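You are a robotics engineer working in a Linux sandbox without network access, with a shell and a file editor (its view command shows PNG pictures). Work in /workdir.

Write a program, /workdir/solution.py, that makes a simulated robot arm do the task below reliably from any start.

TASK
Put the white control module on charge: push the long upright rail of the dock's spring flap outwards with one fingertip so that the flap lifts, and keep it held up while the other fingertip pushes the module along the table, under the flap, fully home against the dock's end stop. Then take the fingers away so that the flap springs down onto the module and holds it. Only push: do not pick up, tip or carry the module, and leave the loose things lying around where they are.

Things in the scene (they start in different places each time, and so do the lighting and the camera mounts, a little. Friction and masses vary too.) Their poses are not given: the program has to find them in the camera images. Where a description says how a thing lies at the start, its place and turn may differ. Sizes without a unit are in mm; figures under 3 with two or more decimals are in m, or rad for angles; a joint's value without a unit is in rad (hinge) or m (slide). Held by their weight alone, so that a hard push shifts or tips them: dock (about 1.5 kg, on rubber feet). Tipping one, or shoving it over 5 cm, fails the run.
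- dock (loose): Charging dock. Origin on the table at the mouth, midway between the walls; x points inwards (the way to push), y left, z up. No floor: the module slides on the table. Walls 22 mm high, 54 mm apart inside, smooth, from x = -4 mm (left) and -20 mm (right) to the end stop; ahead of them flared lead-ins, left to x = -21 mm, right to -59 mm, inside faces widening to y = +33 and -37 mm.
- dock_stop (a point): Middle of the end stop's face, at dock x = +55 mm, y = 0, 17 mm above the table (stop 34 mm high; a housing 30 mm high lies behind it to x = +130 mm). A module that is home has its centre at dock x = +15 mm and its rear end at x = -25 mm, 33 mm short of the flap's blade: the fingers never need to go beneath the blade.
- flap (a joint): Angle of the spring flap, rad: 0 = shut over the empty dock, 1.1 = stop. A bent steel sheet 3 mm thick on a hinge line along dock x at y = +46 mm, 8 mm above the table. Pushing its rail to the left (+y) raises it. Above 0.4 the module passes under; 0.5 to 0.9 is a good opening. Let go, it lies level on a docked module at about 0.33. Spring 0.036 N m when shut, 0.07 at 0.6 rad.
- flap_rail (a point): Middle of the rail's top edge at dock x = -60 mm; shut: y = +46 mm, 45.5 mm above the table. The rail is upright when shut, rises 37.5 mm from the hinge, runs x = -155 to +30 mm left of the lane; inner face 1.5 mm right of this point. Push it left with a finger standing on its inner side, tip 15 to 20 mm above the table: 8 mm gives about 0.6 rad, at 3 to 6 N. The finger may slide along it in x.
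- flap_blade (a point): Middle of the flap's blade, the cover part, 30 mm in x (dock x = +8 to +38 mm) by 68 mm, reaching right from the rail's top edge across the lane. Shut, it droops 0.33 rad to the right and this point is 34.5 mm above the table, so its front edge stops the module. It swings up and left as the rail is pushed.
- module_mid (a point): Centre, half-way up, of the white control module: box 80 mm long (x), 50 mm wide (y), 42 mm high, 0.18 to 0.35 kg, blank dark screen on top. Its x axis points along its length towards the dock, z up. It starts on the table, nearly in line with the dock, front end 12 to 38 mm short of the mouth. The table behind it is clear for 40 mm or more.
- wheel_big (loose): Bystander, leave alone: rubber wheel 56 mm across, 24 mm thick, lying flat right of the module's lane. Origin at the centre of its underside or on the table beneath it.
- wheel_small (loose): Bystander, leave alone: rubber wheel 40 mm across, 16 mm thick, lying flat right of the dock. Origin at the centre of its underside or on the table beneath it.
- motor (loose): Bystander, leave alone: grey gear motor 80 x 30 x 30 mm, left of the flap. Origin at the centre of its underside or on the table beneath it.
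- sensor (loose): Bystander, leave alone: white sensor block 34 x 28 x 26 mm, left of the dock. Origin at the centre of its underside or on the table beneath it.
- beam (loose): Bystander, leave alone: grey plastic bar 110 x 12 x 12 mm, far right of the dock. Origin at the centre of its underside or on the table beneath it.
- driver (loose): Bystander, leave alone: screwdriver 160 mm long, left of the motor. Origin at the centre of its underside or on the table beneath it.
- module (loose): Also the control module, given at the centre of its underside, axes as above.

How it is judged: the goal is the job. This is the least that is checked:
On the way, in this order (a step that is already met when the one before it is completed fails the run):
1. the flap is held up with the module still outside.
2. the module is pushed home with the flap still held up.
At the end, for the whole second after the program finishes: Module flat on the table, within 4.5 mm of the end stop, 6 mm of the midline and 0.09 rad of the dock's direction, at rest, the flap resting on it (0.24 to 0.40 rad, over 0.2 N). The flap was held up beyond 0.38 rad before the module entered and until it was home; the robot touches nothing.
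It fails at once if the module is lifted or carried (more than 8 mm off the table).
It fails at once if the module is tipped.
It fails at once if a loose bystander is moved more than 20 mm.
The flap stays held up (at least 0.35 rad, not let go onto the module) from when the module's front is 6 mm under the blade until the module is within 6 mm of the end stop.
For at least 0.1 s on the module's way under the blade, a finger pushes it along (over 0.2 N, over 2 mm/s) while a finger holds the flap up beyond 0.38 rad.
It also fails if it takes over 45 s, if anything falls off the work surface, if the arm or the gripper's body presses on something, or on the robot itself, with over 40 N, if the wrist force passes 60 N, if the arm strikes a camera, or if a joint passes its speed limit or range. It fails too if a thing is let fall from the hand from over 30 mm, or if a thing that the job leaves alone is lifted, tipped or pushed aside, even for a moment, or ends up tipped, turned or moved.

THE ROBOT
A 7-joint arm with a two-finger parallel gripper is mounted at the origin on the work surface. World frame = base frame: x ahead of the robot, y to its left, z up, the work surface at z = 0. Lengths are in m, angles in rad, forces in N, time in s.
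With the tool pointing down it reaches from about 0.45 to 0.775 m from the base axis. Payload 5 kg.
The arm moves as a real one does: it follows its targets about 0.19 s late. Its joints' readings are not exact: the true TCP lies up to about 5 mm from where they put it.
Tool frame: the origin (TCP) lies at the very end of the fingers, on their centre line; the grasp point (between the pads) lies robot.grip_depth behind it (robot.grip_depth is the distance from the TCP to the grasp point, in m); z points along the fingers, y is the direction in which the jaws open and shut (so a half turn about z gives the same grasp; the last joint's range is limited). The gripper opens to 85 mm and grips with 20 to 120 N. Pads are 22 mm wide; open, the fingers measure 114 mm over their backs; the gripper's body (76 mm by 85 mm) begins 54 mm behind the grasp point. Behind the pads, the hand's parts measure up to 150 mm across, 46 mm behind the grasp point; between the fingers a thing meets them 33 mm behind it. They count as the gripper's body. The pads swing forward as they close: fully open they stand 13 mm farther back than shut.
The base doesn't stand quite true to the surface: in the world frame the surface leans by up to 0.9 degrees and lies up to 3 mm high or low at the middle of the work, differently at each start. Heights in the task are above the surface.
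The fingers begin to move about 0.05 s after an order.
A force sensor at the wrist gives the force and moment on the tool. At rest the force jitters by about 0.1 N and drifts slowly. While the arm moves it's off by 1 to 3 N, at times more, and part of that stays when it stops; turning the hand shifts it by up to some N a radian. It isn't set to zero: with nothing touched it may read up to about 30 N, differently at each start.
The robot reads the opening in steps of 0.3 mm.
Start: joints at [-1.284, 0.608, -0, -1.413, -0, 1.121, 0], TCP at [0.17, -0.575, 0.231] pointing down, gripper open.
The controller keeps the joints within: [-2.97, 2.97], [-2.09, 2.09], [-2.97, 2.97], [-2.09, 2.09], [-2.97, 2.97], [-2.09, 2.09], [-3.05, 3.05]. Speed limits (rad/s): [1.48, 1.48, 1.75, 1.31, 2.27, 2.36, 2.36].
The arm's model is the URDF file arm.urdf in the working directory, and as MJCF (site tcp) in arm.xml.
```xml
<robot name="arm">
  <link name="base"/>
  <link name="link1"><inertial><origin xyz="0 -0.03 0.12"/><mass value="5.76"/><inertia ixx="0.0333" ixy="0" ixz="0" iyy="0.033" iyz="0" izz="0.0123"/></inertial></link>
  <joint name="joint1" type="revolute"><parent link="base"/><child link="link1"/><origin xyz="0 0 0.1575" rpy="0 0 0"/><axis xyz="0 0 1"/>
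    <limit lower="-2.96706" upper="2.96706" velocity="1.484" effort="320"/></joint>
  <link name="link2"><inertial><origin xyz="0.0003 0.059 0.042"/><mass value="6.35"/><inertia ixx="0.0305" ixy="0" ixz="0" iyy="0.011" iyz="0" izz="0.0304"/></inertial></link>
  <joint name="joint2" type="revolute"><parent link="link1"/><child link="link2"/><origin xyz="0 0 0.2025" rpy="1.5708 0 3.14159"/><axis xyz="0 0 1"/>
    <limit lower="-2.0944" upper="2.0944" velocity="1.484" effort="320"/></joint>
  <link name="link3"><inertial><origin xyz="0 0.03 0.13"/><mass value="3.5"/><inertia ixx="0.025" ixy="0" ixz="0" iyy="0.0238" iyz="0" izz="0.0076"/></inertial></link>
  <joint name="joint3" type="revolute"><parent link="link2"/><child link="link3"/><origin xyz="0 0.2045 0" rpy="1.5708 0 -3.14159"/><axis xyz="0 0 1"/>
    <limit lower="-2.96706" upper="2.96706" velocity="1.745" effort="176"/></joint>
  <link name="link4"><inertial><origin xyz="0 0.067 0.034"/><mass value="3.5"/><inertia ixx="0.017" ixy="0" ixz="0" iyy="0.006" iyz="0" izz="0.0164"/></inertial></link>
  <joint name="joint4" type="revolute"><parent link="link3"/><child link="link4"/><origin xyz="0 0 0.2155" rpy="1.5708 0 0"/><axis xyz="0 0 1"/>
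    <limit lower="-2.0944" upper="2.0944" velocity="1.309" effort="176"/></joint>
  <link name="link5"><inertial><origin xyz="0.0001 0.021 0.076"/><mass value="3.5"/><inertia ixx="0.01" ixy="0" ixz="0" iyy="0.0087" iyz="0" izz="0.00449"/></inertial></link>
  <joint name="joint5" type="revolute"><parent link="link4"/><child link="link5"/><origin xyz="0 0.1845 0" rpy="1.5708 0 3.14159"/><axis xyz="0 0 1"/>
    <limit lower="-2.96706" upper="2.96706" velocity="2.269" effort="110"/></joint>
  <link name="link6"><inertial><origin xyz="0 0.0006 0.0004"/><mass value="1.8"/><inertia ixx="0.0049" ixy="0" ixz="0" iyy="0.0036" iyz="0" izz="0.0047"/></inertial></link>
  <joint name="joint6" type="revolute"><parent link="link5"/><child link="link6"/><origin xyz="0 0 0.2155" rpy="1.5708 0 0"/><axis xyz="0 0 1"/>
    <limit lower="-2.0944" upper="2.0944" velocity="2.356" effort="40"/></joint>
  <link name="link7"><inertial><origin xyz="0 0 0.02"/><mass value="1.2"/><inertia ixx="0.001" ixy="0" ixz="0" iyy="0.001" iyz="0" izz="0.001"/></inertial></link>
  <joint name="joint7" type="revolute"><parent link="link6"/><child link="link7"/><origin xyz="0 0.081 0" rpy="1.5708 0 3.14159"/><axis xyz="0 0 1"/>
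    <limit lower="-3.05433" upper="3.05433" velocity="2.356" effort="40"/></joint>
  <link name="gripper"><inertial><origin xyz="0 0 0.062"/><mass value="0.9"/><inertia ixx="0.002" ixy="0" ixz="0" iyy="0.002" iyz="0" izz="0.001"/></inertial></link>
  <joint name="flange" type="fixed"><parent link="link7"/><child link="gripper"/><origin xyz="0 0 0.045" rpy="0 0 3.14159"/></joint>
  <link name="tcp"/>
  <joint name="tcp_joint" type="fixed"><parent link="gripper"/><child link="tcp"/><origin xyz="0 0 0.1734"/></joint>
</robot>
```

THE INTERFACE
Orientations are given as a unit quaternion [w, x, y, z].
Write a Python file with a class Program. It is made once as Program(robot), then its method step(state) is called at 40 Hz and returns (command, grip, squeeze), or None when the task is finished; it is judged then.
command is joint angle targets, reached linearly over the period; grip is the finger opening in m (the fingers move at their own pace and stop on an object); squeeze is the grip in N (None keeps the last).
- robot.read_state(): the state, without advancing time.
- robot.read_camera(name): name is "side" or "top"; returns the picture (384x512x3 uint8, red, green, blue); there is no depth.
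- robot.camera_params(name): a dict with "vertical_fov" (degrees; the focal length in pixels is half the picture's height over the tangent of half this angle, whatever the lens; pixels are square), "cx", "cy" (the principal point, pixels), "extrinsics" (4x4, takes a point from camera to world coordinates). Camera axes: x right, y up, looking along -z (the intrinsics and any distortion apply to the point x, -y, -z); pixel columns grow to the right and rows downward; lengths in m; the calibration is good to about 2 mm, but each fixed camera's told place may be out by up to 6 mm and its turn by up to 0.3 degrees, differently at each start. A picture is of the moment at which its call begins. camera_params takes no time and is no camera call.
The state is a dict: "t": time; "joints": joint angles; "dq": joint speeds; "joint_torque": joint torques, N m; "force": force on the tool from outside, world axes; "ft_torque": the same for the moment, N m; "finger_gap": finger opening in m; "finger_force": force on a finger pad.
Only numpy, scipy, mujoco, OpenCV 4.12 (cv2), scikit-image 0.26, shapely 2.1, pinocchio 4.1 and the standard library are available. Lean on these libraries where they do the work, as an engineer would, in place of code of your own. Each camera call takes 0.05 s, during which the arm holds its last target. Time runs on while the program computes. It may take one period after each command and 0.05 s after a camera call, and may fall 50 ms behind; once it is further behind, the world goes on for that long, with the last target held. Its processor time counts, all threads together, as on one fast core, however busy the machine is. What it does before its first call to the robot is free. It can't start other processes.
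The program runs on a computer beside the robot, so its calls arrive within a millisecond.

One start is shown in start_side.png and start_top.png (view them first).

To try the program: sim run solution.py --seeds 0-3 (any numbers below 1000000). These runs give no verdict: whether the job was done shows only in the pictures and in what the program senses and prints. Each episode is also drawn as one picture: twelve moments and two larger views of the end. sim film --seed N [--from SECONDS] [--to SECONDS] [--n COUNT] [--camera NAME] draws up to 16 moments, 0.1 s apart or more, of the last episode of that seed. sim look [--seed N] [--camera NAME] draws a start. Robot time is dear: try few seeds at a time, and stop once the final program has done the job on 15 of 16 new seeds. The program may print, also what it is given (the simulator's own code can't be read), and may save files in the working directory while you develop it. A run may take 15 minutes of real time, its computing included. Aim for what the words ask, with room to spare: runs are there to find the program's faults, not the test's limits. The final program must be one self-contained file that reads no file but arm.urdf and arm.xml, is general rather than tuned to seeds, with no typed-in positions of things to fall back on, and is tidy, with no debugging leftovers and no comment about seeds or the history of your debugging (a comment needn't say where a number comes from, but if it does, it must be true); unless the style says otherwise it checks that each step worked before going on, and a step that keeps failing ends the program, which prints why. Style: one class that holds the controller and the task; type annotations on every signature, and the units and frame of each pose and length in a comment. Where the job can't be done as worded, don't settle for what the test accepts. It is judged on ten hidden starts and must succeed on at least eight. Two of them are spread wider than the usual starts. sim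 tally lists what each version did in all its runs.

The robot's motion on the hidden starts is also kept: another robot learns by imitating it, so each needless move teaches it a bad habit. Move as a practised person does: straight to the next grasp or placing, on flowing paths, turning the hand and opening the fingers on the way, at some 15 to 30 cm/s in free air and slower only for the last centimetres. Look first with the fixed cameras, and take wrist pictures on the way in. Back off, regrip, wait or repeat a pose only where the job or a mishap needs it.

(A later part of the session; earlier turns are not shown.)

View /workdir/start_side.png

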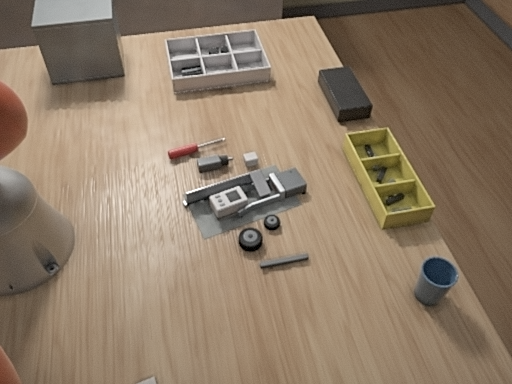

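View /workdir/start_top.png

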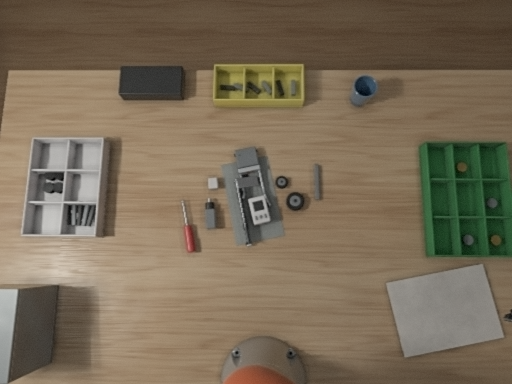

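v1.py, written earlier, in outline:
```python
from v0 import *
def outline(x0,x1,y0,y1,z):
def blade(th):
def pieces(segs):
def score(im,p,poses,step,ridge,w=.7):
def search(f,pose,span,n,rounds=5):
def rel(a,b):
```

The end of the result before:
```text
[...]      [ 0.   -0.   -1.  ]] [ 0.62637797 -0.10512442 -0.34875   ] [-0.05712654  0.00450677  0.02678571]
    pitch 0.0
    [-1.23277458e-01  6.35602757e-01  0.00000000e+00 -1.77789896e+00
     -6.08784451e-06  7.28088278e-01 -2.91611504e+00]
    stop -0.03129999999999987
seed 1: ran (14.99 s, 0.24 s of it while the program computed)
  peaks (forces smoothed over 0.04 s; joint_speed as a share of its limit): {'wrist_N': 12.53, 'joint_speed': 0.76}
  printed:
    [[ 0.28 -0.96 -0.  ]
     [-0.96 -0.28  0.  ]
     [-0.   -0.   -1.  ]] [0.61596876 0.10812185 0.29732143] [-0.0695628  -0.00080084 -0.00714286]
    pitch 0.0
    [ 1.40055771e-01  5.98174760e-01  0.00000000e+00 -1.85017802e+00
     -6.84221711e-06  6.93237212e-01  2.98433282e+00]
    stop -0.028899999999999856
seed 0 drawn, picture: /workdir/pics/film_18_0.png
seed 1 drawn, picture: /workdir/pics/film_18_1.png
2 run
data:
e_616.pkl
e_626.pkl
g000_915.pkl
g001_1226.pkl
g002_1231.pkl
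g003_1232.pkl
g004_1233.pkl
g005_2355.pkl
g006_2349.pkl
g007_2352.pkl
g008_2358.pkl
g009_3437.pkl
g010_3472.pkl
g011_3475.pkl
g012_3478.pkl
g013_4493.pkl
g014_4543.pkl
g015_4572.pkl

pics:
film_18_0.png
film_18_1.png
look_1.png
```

View /workdir/pics/film_18_0.png

```bash
cd /workdir; python -c "import matplotlib" ; cat > an.py <<'E'
from v1 import *
import sys
np.set_printoptions(precision=1,suppress=True,linewidth=200)
rows=[]
for f in sys.argv[1:]:
    e=pickle.load(open(f,'rb'));pose=e['pose'];f0=None
    for i,(st,p,c,ph) in enumerate(e['log']):
        if ph=='go':continue
        if f0 is None:f0=st['force']
        if i%(2 if ph in('left','back') else 4)==0:
            L=lambda v:place((0,0,-pose[2]),v)
            print(round(st['t'],2),ph,L(p-[*pose[:2],0])*1e3,L(c-p)*1e3,L(st['force']-f0),round(st['finger_gap']*1e3,1),round(st['finger_force'],1))
    ims=[]
    for n,im,st,(p,R),ph in e['pics']:
        u,v=proj(e['D'][n+'_p'],place(pose,np.array([-.04,0,.04]))).astype(int)
        I=cv2.resize(im[v-55:v+35,u-65:u+65,::-1],None,fx=3,fy=3,interpolation=cv2.INTER_CUBIC);cv2.putText(I,f"{ph} {st['t']:.1f}",(5,15),0,.5,(0,0,255));ims.append(I)
    ims=ims[:5]+ims[5:-20:4]+ims[-20:]
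    while len(ims)%5:ims.append(ims[0]*0)
    cv2.imwrite(f[:-4]+'.png',cv2.vconcat([cv2.hconcat(ims[i:i+5]) for i in range(0,len(ims),5)]))
E
python an.py data/e_626.pkl data/e_616.pkl
```

View /workdir/data/e_626.png

View /workdir/data/e_616.png

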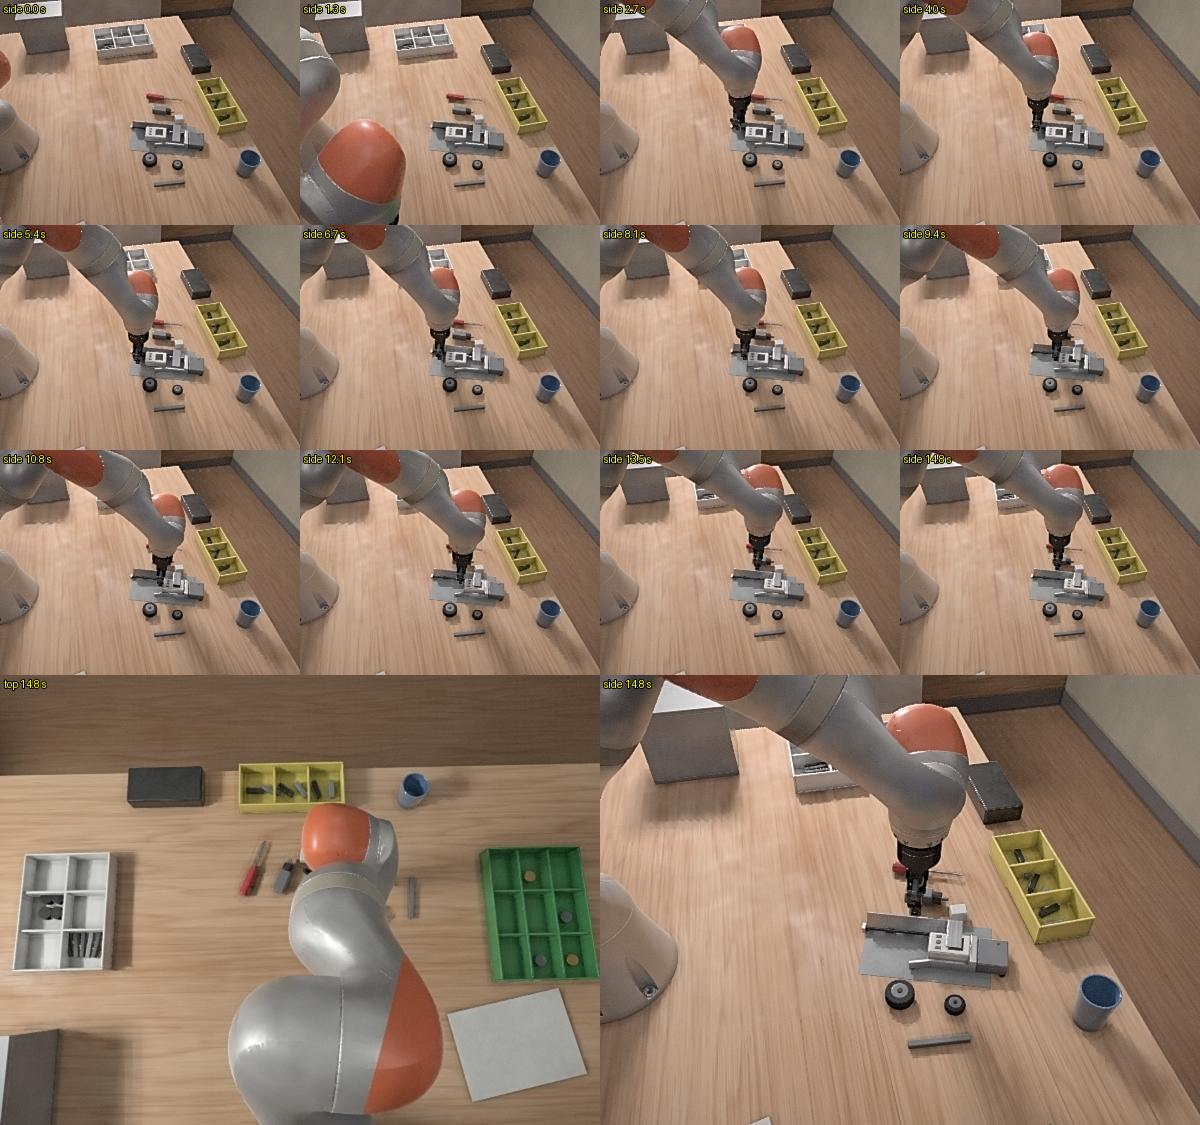

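```text
2.83 w [-117.7  -10.7  102.1] [-4.4 10.7 -2.1] [0. 0. 0.] 33.9 0.0
2.93 w [-120.3   -4.2  100.9] [-1.8  4.2 -0.9] [ 0.2 -0.2  0.1] 33.9 0.0
3.03 w [-121.5   -1.5  100.3] [-0.6  1.5 -0.3] [ 0.7 -1.3  0.3] 33.9 0.0
3.13 w [-121.9   -0.5  100.1] [-0.2  0.5 -0.1] [ 0.6 -1.4 -0.1] 33.9 0.0
3.23 w [-122.    -0.2  100. ] [-0.1  0.2 -0. ] [ 0.7 -1.7 -0. ] 33.9 0.0
3.43 down [-122.1   -0.    99.9] [-0.   0.  -6.4] [ 0.5 -1.6  0.9] 33.9 0.0
3.53 down [-122.     0.    97.6] [ -0.1  -0.  -10.6] [ 0.5 -1.1  0.3] 33.9 0.0
3.63 down [-122.     0.    92.8] [ -0.1  -0.  -12.3] [ 0.2 -1.9 -0.4] 33.9 0.0
3.73 down [-122.1    0.    86.9] [ -0.1  -0.  -12.9] [ 0.4 -1.4  0.2] 33.9 0.0
3.83 down [-122.1    0.    80.6] [ -0.   -0.  -13.1] [ 0.7 -1.6  0.8] 33.9 0.0
3.93 down [-122.1    0.    74.2] [ -0.   -0.  -13.2] [-0.3 -1.2 -0.2] 33.9 0.0
4.03 down [-122.1    0.    67.7] [ -0.   -0.  -13.2] [-0.1 -1.2  0.6] 33.9 0.0
4.13 down [-122.1    0.    61.2] [ -0.1  -0.  -13.2] [ 1.  -2.5  0.3] 33.9 0.0
4.23 down [-122.1    0.    54.7] [ -0.1  -0.  -13.2] [ 0.8 -2.   0.5] 33.9 0.0
4.33 down [-122.1    0.    48.2] [ -0.1  -0.  -13.2] [-0.  -1.6  0.1] 33.9 0.0
4.43 down [-122.1    0.    41.7] [ -0.   -0.  -13.2] [ 0.1 -1.3  0.4] 33.9 0.0
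4.53 down [-122.1    0.    35.2] [ -0.1  -0.  -13.2] [ 0.5 -1.   0.1] 33.9 0.0
4.63 w [-122.1    0.    28.8] [-0.  -0.  -6.8] [ 0.4 -1.2 -0.4] 33.9 0.0
4.73 w [-122.2   -0.    24.6] [ 0.1  0.  -2.6] [ 0.6 -1.5 -0. ] 33.9 0.0
4.83 w [-122.2   -0.    22.9] [ 0.   0.  -0.9] [ 0.4 -1.5 -0. ] 33.9 0.0
4.93 w [-122.2   -0.    22.3] [ 0.   0.  -0.3] [ 0.4 -1.2  0.1] 33.9 0.0
5.03 w [-122.1   -0.    22.1] [ 0.   0.  -0.1] [ 0.3 -1.5  0. ] 33.9 0.0
5.18 left [-122.1   -0.    22. ] [ 0.1  0.8 -0. ] [ 0.3 -1.5  0.2] 33.9 0.0
5.28 left [-122.1    0.2   22. ] [ 0.4  2.3 -0. ] [ 0.4 -1.7  0.1] 33.9 0.0
5.33 left [-122.1    0.5   22. ] [0.6 3.7 0. ] [ 0.2 -1.8 -0. ] 33.9 0.0
5.43 left [-121.9    1.7   22. ] [ 0.5  3.3 -0. ] [ 0.4 -1.6  0.2] 33.9 0.0
5.53 left [-121.6    3.2   22. ] [0.6 3.5 0. ] [ 0.6 -1.6  0.3] 33.9 0.0
5.58 left [-121.5    3.9   22. ] [ 0.7  4.4 -0. ] [ 0.3 -1.8  0.3] 33.9 0.0
5.68 left [-121.2    5.6   22. ] [0.6 3.6 0. ] [ 0.6 -1.4  0.5] 33.9 0.0
5.78 left [-121.     7.2   22. ] [0.6 3.6 0. ] [ 0.6 -1.6  0.4] 33.9 0.0
5.83 left [-120.8    8.    22. ] [ 0.7  4.5 -0. ] [ 0.4 -1.6  0.1] 33.9 0.0
5.93 left [-120.6    9.7   22. ] [ 0.6  3.6 -0. ] [ 0.7 -1.3  0.3] 33.9 0.0
6.03 left [-120.3   11.4   22. ] [0.6 3.6 0. ] [ 0.4 -1.1  0.2] 33.9 0.0
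6.08 left [-120.2   12.2   22. ] [ 0.7  4.5 -0. ] [ 0.2 -1.2 -0. ] 33.9 0.0
6.18 left [-119.9   13.8   22. ] [0.6 3.7 0. ] [-0.1 -2.7  0.6] 33.9 0.6
6.28 left [-119.7   15.4   22. ] [0.7 3.7 0. ] [-0.8 -3.7  0.3] 33.9 1.1
6.33 left [-119.6   16.2   22. ] [0.8 4.7 0. ] [-0.7 -4.   0.5] 33.9 1.1
6.43 left [-119.4   17.9   22. ] [0.7 3.8 0. ] [-0.6 -4.   0.1] 33.9 1.2
6.53 left [-119.1   19.5   21.9] [0.7 3.8 0.1] [-0.4 -4.4  0.2] 33.9 1.3
6.58 left [-118.9   20.3   22. ] [0.8 4.7 0. ] [-0.5 -4.5  0.2] 33.9 1.3
6.73 w [-118.5   22.8   22. ] [0.4 2.2 0. ] [-0.1 -4.8  0.4] 33.9 1.6
6.83 w [-118.3   24.    22. ] [0.2 1.  0. ] [ 0.1 -4.7  0.5] 33.9 1.6
6.93 w [-118.2   24.5   22. ] [0.1 0.5 0. ] [ 0.2 -4.6  0.6] 33.9 1.6
7.03 w [-118.2   24.6   22. ] [0.  0.4 0. ] [ 0.3 -4.9  0.4] 33.9 1.6
7.13 w [-118.1   24.7   22. ] [0.  0.3 0. ] [ 0.1 -4.8  0.4] 33.9 1.6
7.23 w [-118.1   24.7   22. ] [0.  0.3 0. ] [ 0.2 -4.7  0.5] 33.9 1.6
7.43 push [-118.1   24.7   22. ] [3.5 0.3 0. ] [-0.7 -4.7  0.6] 33.9 1.6
7.53 push [-117.    24.8   22. ] [5.8 0.2 0. ] [-1.3 -4.   1.6] 33.9 1.7
7.63 push [-114.4   24.8   22. ] [8.5 0.2 0. ] [-1.3 -4.3  1.4] 33.9 1.7
7.78 push [-109.8   24.8   22. ] [7.5 0.2 0. ] [-1.2 -3.8  1.2] 33.9 1.7
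7.88 push [-106.2   24.8   22. ] [7.4 0.2 0. ] [-2.2 -4.   2.7] 33.9 2.9
7.98 push [-102.7   24.8   22. ] [9.1 0.2 0. ] [-2.1 -4.8  2.1] 33.9 2.0
8.13 push [-97.7  24.8  22. ] [7.7 0.2 0. ] [-2.2 -4.5  2.3] 33.9 2.1
8.23 push [-94.1  24.8  22. ] [7.5 0.2 0. ] [-2.1 -4.6  3.1] 33.9 2.1
8.33 push [-90.4  24.8  22. ] [9.1 0.2 0. ] [-1.6 -5.2  3.2] 33.9 2.1
8.48 push [-85.5  24.8  22. ] [7.7 0.2 0. ] [-2.1 -4.6  2.9] 33.9 2.1
8.58 push [-81.8  24.8  22. ] [7.5 0.2 0. ] [-1.9 -4.4  2.1] 33.9 2.1
8.68 push [-78.1  24.8  22. ] [9.1 0.2 0. ] [-1.9 -4.7  2.2] 33.9 2.1
8.83 push [-73.2  24.8  22. ] [7.7 0.2 0. ] [-2.3 -4.4  2.3] 33.9 2.1
8.93 push [-69.5  24.8  22. ] [7.5 0.2 0. ] [-2.6 -4.8  2.9] 33.9 2.1
9.03 push [-65.9  24.8  22. ] [9.1 0.2 0. ] [-1.8 -5.1  3.2] 33.9 2.1
9.18 slow [-60.9  24.8  22. ] [6.2 0.2 0. ] [-2.1 -4.6  2.9] 33.9 2.1
9.28 slow [-57.6  24.8  22. ] [4.1 0.2 0. ] [-1.5 -4.5  2.9] 33.9 2.1
9.38 slow [-55.5  24.7  22. ] [3.2 0.3 0. ] [-1.6 -4.3  2.4] 33.9 2.1
9.48 slow [-53.9  24.8  22. ] [2.8 0.2 0. ] [-1.7 -4.6  2.6] 33.9 2.1
9.58 slow [-52.6  24.8  22. ] [2.7 0.2 0. ] [-1.9 -4.6  2.7] 33.9 2.1
9.68 slow [-51.3  24.8  22. ] [2.6 0.2 0. ] [-1.7 -4.9  2.7] 33.9 2.1
9.78 slow [-50.1  24.8  22. ] [2.6 0.2 0. ] [-1.9 -4.9  2.6] 33.9 2.1
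9.88 slow [-48.9  24.7  22. ] [2.6 0.3 0. ] [-1.9 -4.9  2.7] 33.9 2.1
9.98 slow [-47.7  24.8  22. ] [2.6 0.2 0. ] [-2.2 -4.8  2.8] 33.9 2.1
10.08 slow [-46.5  24.7  22. ] [2.6 0.3 0. ] [-2.  -4.2  2.6] 33.9 2.1
10.18 slow [-45.3  24.7  22. ] [2.6 0.3 0. ] [-1.9 -4.2  2.6] 33.9 2.1
10.28 slow [-44.1  24.7  22. ] [2.6 0.3 0. ] [-1.8 -4.7  2.5] 33.9 2.1
10.38 slow [-42.9  24.7  22. ] [2.6 0.3 0. ] [-2.1 -4.6  2.7] 33.9 2.1
10.48 slow [-41.7  24.7  22. ] [2.6 0.3 0. ] [-1.8 -4.2  2.6] 33.9 2.1
10.58 slow [-40.5  24.7  22. ] [2.6 0.3 0. ] [-2.  -4.5  2.8] 33.9 2.1
10.68 slow [-39.3  24.7  22. ] [2.6 0.3 0. ] [-1.6 -4.4  3. ] 33.9 2.1
10.78 slow [-38.1  24.7  22. ] [2.6 0.3 0. ] [-2.2 -4.8  2.8] 33.9 2.1
10.88 slow [-36.9  24.7  22. ] [2.6 0.3 0. ] [-2.1 -4.4  3.1] 33.9 2.1
10.98 slow [-35.7  24.7  22. ] [2.6 0.3 0. ] [-1.8 -4.4  2.5] 33.9 2.1
11.08 slow [-34.5  24.7  22. ] [2.6 0.3 0. ] [-3.5 -5.   3.4] 33.9 3.4
11.18 back [-33.8  24.7  22. ] [1.5 0.3 0. ] [-8.9 -5.6  8.1] 33.9 6.0
11.23 back [-33.2  24.7  22. ] [-0.1  0.3  0. ] [-10.   -3.8   8.9] 33.9 6.9
11.28 back [-33.1  24.8  21.9] [-1.2  0.2  0.1] [-9.8 -4.5  9. ] 33.9 7.0
11.33 back [-33.1  24.8  22. ] [-2.2  0.2  0. ] [-5.7 -4.4  5.8] 33.9 5.1
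11.38 w [-33.3  24.8  22. ] [-2.   0.2  0. ] [ 0.1 -4.1  1.1] 33.9 2.0
11.48 w [-34.1  24.8  22.1] [-1.2  0.2 -0.1] [ 1.3 -4.2  0.7] 33.9 1.4
11.58 w [-34.7  24.8  22.1] [-0.6  0.2 -0.1] [ 1.5 -4.   1. ] 33.9 1.4
11.68 up [-35.   24.8  22.1] [-0.6  0.1  2. ] [ 1.6 -4.   1.4] 33.9 1.4
11.83 up [-35.3  24.7  22.5] [-1.6 -0.2  9.7] [ 0.8 -4.4 -1. ] 33.9 1.3
11.98 up [-36.5  24.5  29.3] [-2.5 -0.7 15.2] [ 0.6 -1.6  0.6] 33.9 0.0
12.08 up [-37.6  24.3  35.8] [-2.7 -0.8 16.8] [ 0.6 -1.2 -0.1] 33.9 0.0
12.23 up [-39.4  23.7  48.1] [-2.9 -0.9 16.8] [ 0.2 -1.3  1.4] 33.9 0.0
12.33 up [-40.8  23.3  55.7] [-2.9 -0.9 17.4] [ 0.3 -1.   0.6] 33.9 0.0
12.48 up [-42.8  22.7  68.4] [-2.9 -0.9 16.9] [ 0.2 -1.   1.5] 33.9 0.0
12.58 up [-44.1  22.2  76.1] [-2.9 -0.9 17.4] [ 0.5 -1.  -0.1] 33.9 0.0
12.73 up [-46.1  21.6  88.8] [-2.9 -0.9 16.9] [ 0.1 -1.8  1.4] 33.9 0.0
12.83 up [-47.4  21.2  96.5] [-2.9 -0.9 17.4] [ 0.  -1.7  0.5] 33.9 0.0
12.98 w [-49.4  20.6 109.2] [-1.9 -0.6 10.8] [ 0.5 -1.9  1.3] 33.9 0.0
13.08 w [-50.4  20.3 115.2] [-0.9 -0.3  4.8] [ 0.8 -1.1  1.4] 33.9 0.0
13.18 w [-50.9  20.1 118.2] [-0.4 -0.1  1.8] [ 0.2 -1.3  0.8] 33.9 0.0
13.28 w [-51.1  20.  119.4] [-0.2 -0.   0.6] [ 0.3 -1.9  0.2] 33.9 0.0
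2.84 w [-134.3  -13.6  102.1] [-0.3 13.6 -2.1] [0. 0. 0.] 33.9 0.0
2.94 w [-134.4   -5.4  100.8] [-0.2  5.4 -0.8] [-0.8  0.2  0.1] 33.9 0.0
3.04 w [-134.5   -1.9  100.3] [-0.1  1.9 -0.3] [-0.2 -0.6 -0.1] 33.9 0.0
3.14 w [-134.5   -0.7  100.1] [-0.   0.7 -0.1] [-0.1 -0.5 -0. ] 33.9 0.0
3.24 w [-134.6   -0.2  100. ] [-0.   0.2 -0. ] [-0.1 -0.7  0. ] 33.9 0.0
3.44 down [-134.5   -0.    99.9] [-0.   0.  -6.4] [-0.3 -0.9  0.9] 33.9 0.0
3.54 down [-134.5   -0.    97.6] [ -0.1   0.  -10.6] [-0.4 -0.7 -0.2] 33.9 0.0
3.64 down [-134.5   -0.    92.7] [ -0.1   0.  -12.2] [ 0.1 -1.2 -0.5] 33.9 0.0
3.74 down [-134.5   -0.    86.9] [ -0.1   0.  -12.9] [ 0.3 -0.7  0. ] 33.9 0.0
3.84 down [-134.5   -0.    80.6] [ -0.1   0.  -13.1] [-0.3 -0.5 -0.1] 33.9 0.0
3.94 down [-134.5   -0.    74.1] [ -0.    0.  -13.1] [-0.6 -0.9 -0.8] 33.9 0.0
4.04 down [-134.5   -0.    67.7] [ -0.    0.  -13.2] [-0.2 -0.2 -0.2] 33.9 0.0
4.14 down [-134.5   -0.    61.2] [ -0.1   0.  -13.2] [ 0.1 -0.5  0.5] 33.9 0.0
4.24 down [-134.5   -0.    54.7] [ -0.1   0.  -13.2] [-0.2 -0.9 -0. ] 33.9 0.0
4.34 down [-134.5   -0.    48.2] [ -0.    0.  -13.2] [-0.4 -0.8  0.2] 33.9 0.0
4.44 down [-134.5   -0.    41.7] [ -0.1   0.  -13.2] [-0.4 -1.2  0.3] 33.9 0.0
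4.54 down [-134.5   -0.    35.2] [ -0.1   0.  -13.2] [ 0.1 -0.9  0.4] 33.9 0.0
4.64 w [-134.5   -0.    28.8] [-0.   0.  -6.8] [ 0.2 -1.3 -0.2] 33.9 0.0
4.74 w [-134.6    0.    24.6] [ 0.1 -0.  -2.6] [ 0.2 -0.8 -0.5] 33.9 0.0
4.84 w [-134.6    0.    22.9] [ 0.  -0.  -0.9] [ 0.  -0.8  0.2] 33.9 0.0
4.94 w [-134.6    0.    22.3] [ 0.  -0.  -0.3] [-0.  -1.   0.3] 33.9 0.0
5.04 w [-134.6    0.    22.1] [ 0.  -0.  -0.1] [-0.3 -0.9  0.4] 33.9 0.0
5.19 left [-134.6   -0.    22. ] [ 0.1  0.8 -0. ] [-0.2 -1.   0.6] 33.9 0.0
5.29 left [-134.5    0.2   22. ] [ 0.4  2.3 -0. ] [-0.4 -1.   0.4] 33.9 0.0
5.34 left [-134.5    0.5   22. ] [ 0.6  3.7 -0. ] [-0.4 -1.2  0.4] 33.9 0.0
5.44 left [-134.3    1.7   22. ] [ 0.5  3.3 -0. ] [-0.3 -1.1  0.4] 33.9 0.0
5.54 left [-134.1    3.2   22. ] [ 0.6  3.5 -0. ] [ 0.2 -0.9  0.3] 33.9 0.0
5.59 left [-133.9    3.9   22. ] [0.7 4.4 0. ] [-0.3 -0.9  0.1] 33.9 0.0
5.69 left [-133.7    5.6   22. ] [0.6 3.6 0. ] [-0.5 -0.8 -0. ] 33.9 0.0
5.79 left [-133.4    7.2   22. ] [0.6 3.6 0. ] [-0.3 -0.9 -0.1] 33.9 0.0
5.84 left [-133.3    8.    22. ] [ 0.7  4.5 -0. ] [-0.3 -1.3  0.1] 33.9 0.0
5.94 left [-133.     9.7   22. ] [0.6 3.6 0. ] [-0.5 -0.6  0. ] 33.9 0.0
6.04 left [-132.8   11.4   22. ] [0.6 3.6 0. ] [-0.9 -2.3  0.4] 33.9 0.7
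6.09 left [-132.7   12.1   22. ] [0.8 4.6 0. ] [-0.9 -2.8  0.3] 33.9 0.9
6.19 left [-132.4   13.7   22. ] [0.7 3.8 0. ] [-1.3 -2.6 -0.1] 33.9 1.0
6.29 left [-132.2   15.4   22. ] [0.7 3.7 0. ] [-1.2 -2.8 -0.2] 33.9 1.1
6.34 left [-132.    16.2   22. ] [0.8 4.6 0. ] [-1.6 -3.1 -0.4] 33.9 1.1
6.44 left [-131.7   17.9   22. ] [0.6 3.8 0. ] [-0.7 -3.1 -0.1] 33.9 1.2
6.54 left [-131.4   19.6   22. ] [0.6 3.8 0. ] [-0.5 -3.2 -0.1] 33.9 1.3
6.59 left [-131.3   20.3   22. ] [0.8 4.7 0. ] [-0.5 -3.9 -0. ] 33.9 1.4
6.74 w [-130.9   22.8   22. ] [ 0.3  2.2 -0. ] [-0.7 -4.4  0.7] 33.9 1.5
6.84 w [-130.7   24.    22. ] [ 0.1  1.  -0. ] [-0.5 -3.7  0.3] 33.9 1.5
6.94 w [-130.6   24.5   22. ] [ 0.1  0.5 -0. ] [-0.3 -3.9  0.5] 33.9 1.5
7.04 w [-130.6   24.7   22. ] [ 0.   0.3 -0. ] [-0.2 -4.1  0.5] 33.9 1.5
7.14 w [-130.6   24.7   22. ] [ 0.   0.3 -0. ] [-0.3 -4.2  0.7] 33.9 1.5
7.24 w [-130.6   24.8   22. ] [ 0.   0.2 -0. ] [-0.3 -4.2  0.5] 33.9 1.5
7.44 push [-130.5   24.8   22. ] [ 4.2  0.2 -0. ] [-1.3 -4.1  0.9] 33.9 1.5
7.54 push [-129.1   24.8   22. ] [ 6.9  0.2 -0. ] [-2.4 -3.4  1.9] 33.9 1.6
7.64 push [-126.    24.8   22. ] [10.1  0.2 -0. ] [-1.9 -3.7  1.9] 33.9 1.6
7.79 push [-120.6   24.8   22. ] [ 8.9  0.2 -0. ] [-2.2 -3.8  2.2] 33.9 1.6
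7.89 push [-116.3   24.8   22. ] [ 8.8  0.2 -0. ] [-5.7 -3.2  2.7] 33.9 2.8
7.99 push [-112.    24.8   22. ] [10.9  0.2  0. ] [-2.3 -3.4  2.5] 33.9 2.0
8.14 push [-106.1   24.8   22. ] [9.2 0.2 0. ] [-2.4 -3.2  1.5] 33.9 1.9
8.24 push [-101.7   24.8   22. ] [8.9 0.2 0. ] [-2.5 -3.   0.7] 33.9 1.9
8.34 push [-97.4  24.8  22. ] [10.9  0.2  0. ] [-2.3 -4.   0.8] 33.9 1.9
8.49 push [-91.4  24.8  22. ] [9.1 0.2 0. ] [-2.3 -3.4  0.7] 33.9 1.9
8.59 push [-87.   24.8  22. ] [8.9 0.2 0. ] [-2.3 -3.1  0.8] 33.9 1.9
8.69 push [-82.7  24.8  22. ] [10.9  0.2  0. ] [-2.5 -3.5  0.6] 33.9 1.9
8.84 push [-76.7  24.8  22. ] [9.1 0.2 0. ] [-2.6 -3.9  1.3] 33.9 1.9
8.94 push [-72.3  24.8  22. ] [8.9 0.2 0. ] [-2.6 -3.3  0.4] 33.9 1.9
9.04 push [-68.   24.8  22. ] [10.9  0.2  0. ] [-2.1 -3.7  0.4] 33.9 1.8
9.19 slow [-62.   24.8  22. ] [7.3 0.2 0. ] [-2.3 -3.5  1.4] 33.9 1.9
9.29 slow [-58.1  24.8  22. ] [4.6 0.2 0. ] [-1.6 -2.7  0.8] 33.9 1.8
9.39 slow [-55.7  24.8  22. ] [3.4 0.2 0. ] [-2.4 -3.3  0.6] 33.9 1.8
9.49 slow [-54.   24.8  22. ] [2.9 0.2 0. ] [-2.1 -3.4  0.6] 33.9 1.8
9.59 slow [-52.6  24.8  22. ] [2.7 0.2 0. ] [-2.2 -3.2  1.1] 33.9 1.8
9.69 slow [-51.3  24.8  22. ] [2.6 0.2 0. ] [-1.8 -3.4  1.1] 33.9 1.8
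9.79 slow [-50.1  24.8  22. ] [2.6 0.2 0. ] [-2.6 -3.6  1.3] 33.9 1.8
9.89 slow [-48.9  24.8  22. ] [2.6 0.2 0. ] [-2.5 -3.5  0.7] 33.9 1.8
9.99 slow [-47.7  24.8  22. ] [2.6 0.2 0. ] [-2.7 -3.5  0.4] 33.9 1.8
10.09 slow [-46.5  24.8  22. ] [2.6 0.2 0. ] [-2.  -3.6  0.7] 33.9 1.8
10.19 slow [-45.3  24.8  22. ] [2.6 0.2 0. ] [-1.8 -3.4  1.2] 33.9 1.8
10.29 slow [-44.1  24.8  22. ] [2.6 0.2 0. ] [-1.8 -3.9  0.8] 33.9 1.8
10.39 slow [-42.9  24.8  22. ] [2.6 0.2 0. ] [-2.2 -3.6  0.8] 33.9 1.8
10.49 slow [-41.7  24.8  22. ] [2.6 0.2 0. ] [-1.9 -3.5  1. ] 33.9 1.8
10.59 slow [-40.5  24.8  22. ] [2.6 0.2 0. ] [-1.9 -3.4  0.7] 33.9 1.8
10.69 slow [-39.3  24.8  22. ] [2.6 0.2 0. ] [-2.3 -3.7  0.6] 33.9 1.8
10.79 slow [-38.1  24.8  22. ] [2.6 0.2 0. ] [-2.1 -3.4  1. ] 33.9 1.8
10.89 slow [-36.9  24.8  22. ] [2.6 0.2 0. ] [-1.9 -3.4  0.7] 33.9 1.8
10.99 slow [-35.7  24.8  22. ] [2.6 0.2 0. ] [-1.9 -3.6  0.8] 33.9 1.8
11.09 slow [-34.5  24.8  22. ] [2.6 0.2 0. ] [-2.3 -3.5  0.7] 33.9 1.8
11.19 slow [-33.3  24.8  22. ] [2.6 0.2 0. ] [-2.2 -3.3  0.9] 33.9 1.8
11.29 slow [-32.1  24.8  22. ] [2.6 0.2 0. ] [-2.3 -3.7  0.7] 33.9 1.8
11.39 back [-31.4  24.7  21.9] [1.5 0.3 0.1] [-10.   -4.2   7.3] 33.9 6.4
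11.44 back [-31.   24.8  21.9] [0.1 0.2 0.1] [-10.7  -2.9   7.7] 33.9 7.1
11.49 back [-30.8  24.8  21.9] [-1.1  0.2  0.1] [-10.1  -2.8   7.4] 33.9 7.1
11.54 back [-30.8  24.8  21.9] [-2.1  0.2  0.1] [-6.4 -2.9  4.8] 33.9 5.2
11.59 w [-31.   24.8  22. ] [-1.9  0.2  0. ] [-1.  -3.3  0.6] 33.9 2.6
11.69 w [-31.7  24.8  22.1] [-1.2  0.2 -0.1] [ 0.9 -3.8  0.9] 33.9 1.5
11.79 w [-32.3  24.8  22.1] [-0.6  0.2 -0.1] [ 1.1 -3.6  1. ] 33.9 1.5
11.89 up [-32.6  24.8  22.1] [-0.7  0.1  1.9] [ 1.1 -3.7  1.2] 33.9 1.5
12.04 up [-32.9  24.7  22.5] [-1.7 -0.3  9.7] [ 0.5 -4.2 -0.7] 33.9 1.4
12.19 up [-34.1  24.4  29.3] [-2.5 -0.6 15.2] [-0.4 -2.2  0.7] 33.9 0.9
12.29 up [-35.2  24.2  35.8] [-2.7 -0.8 16.8] [-0.1 -0.9  0.1] 33.9 0.0
12.44 up [-37.   23.6  48.1] [-2.9 -0.8 16.8] [-0.5 -1.3  1.2] 33.9 0.0
12.54 up [-38.4  23.3  55.7] [-2.9 -0.9 17.4] [-0.6 -0.7  0.2] 33.9 0.0
12.69 up [-40.4  22.6  68.4] [-2.9 -0.8 16.9] [-0.7 -0.7  1.3] 33.9 0.0
12.79 up [-41.7  22.2  76.1] [-2.9 -0.9 17.4] [-0.7 -1.2 -0.1] 33.9 0.0
12.94 up [-43.7  21.6  88.8] [-2.9 -0.9 16.9] [ 0.2 -0.6  1.2] 33.9 0.0
13.04 up [-45.   21.2  96.5] [-2.9 -0.9 17.4] [-0.5 -0.6  0.5] 33.9 0.0
13.19 w [-47.   20.5 109.2] [-1.9 -0.5 10.8] [-0.7 -0.5  1.1] 33.9 0.0
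13.29 w [-48.   20.2 115.2] [-0.9 -0.2  4.8] [ 0.1 -0.6  0.8] 33.9 0.0
13.39 w [-48.5  20.1 118.2] [-0.4 -0.1  1.8] [-0.3 -0.7  0.4] 33.9 0.0
13.49 w [-48.7  20.  119.4] [-0.2 -0.   0.6] [-0.3 -0.7  0.4] 33.9 0.0
Traceback (most recent call last):
  File "<string>", line 1, in <module>
    import matplotlib
ModuleNotFoundError: No module named 'matplotlib'
```

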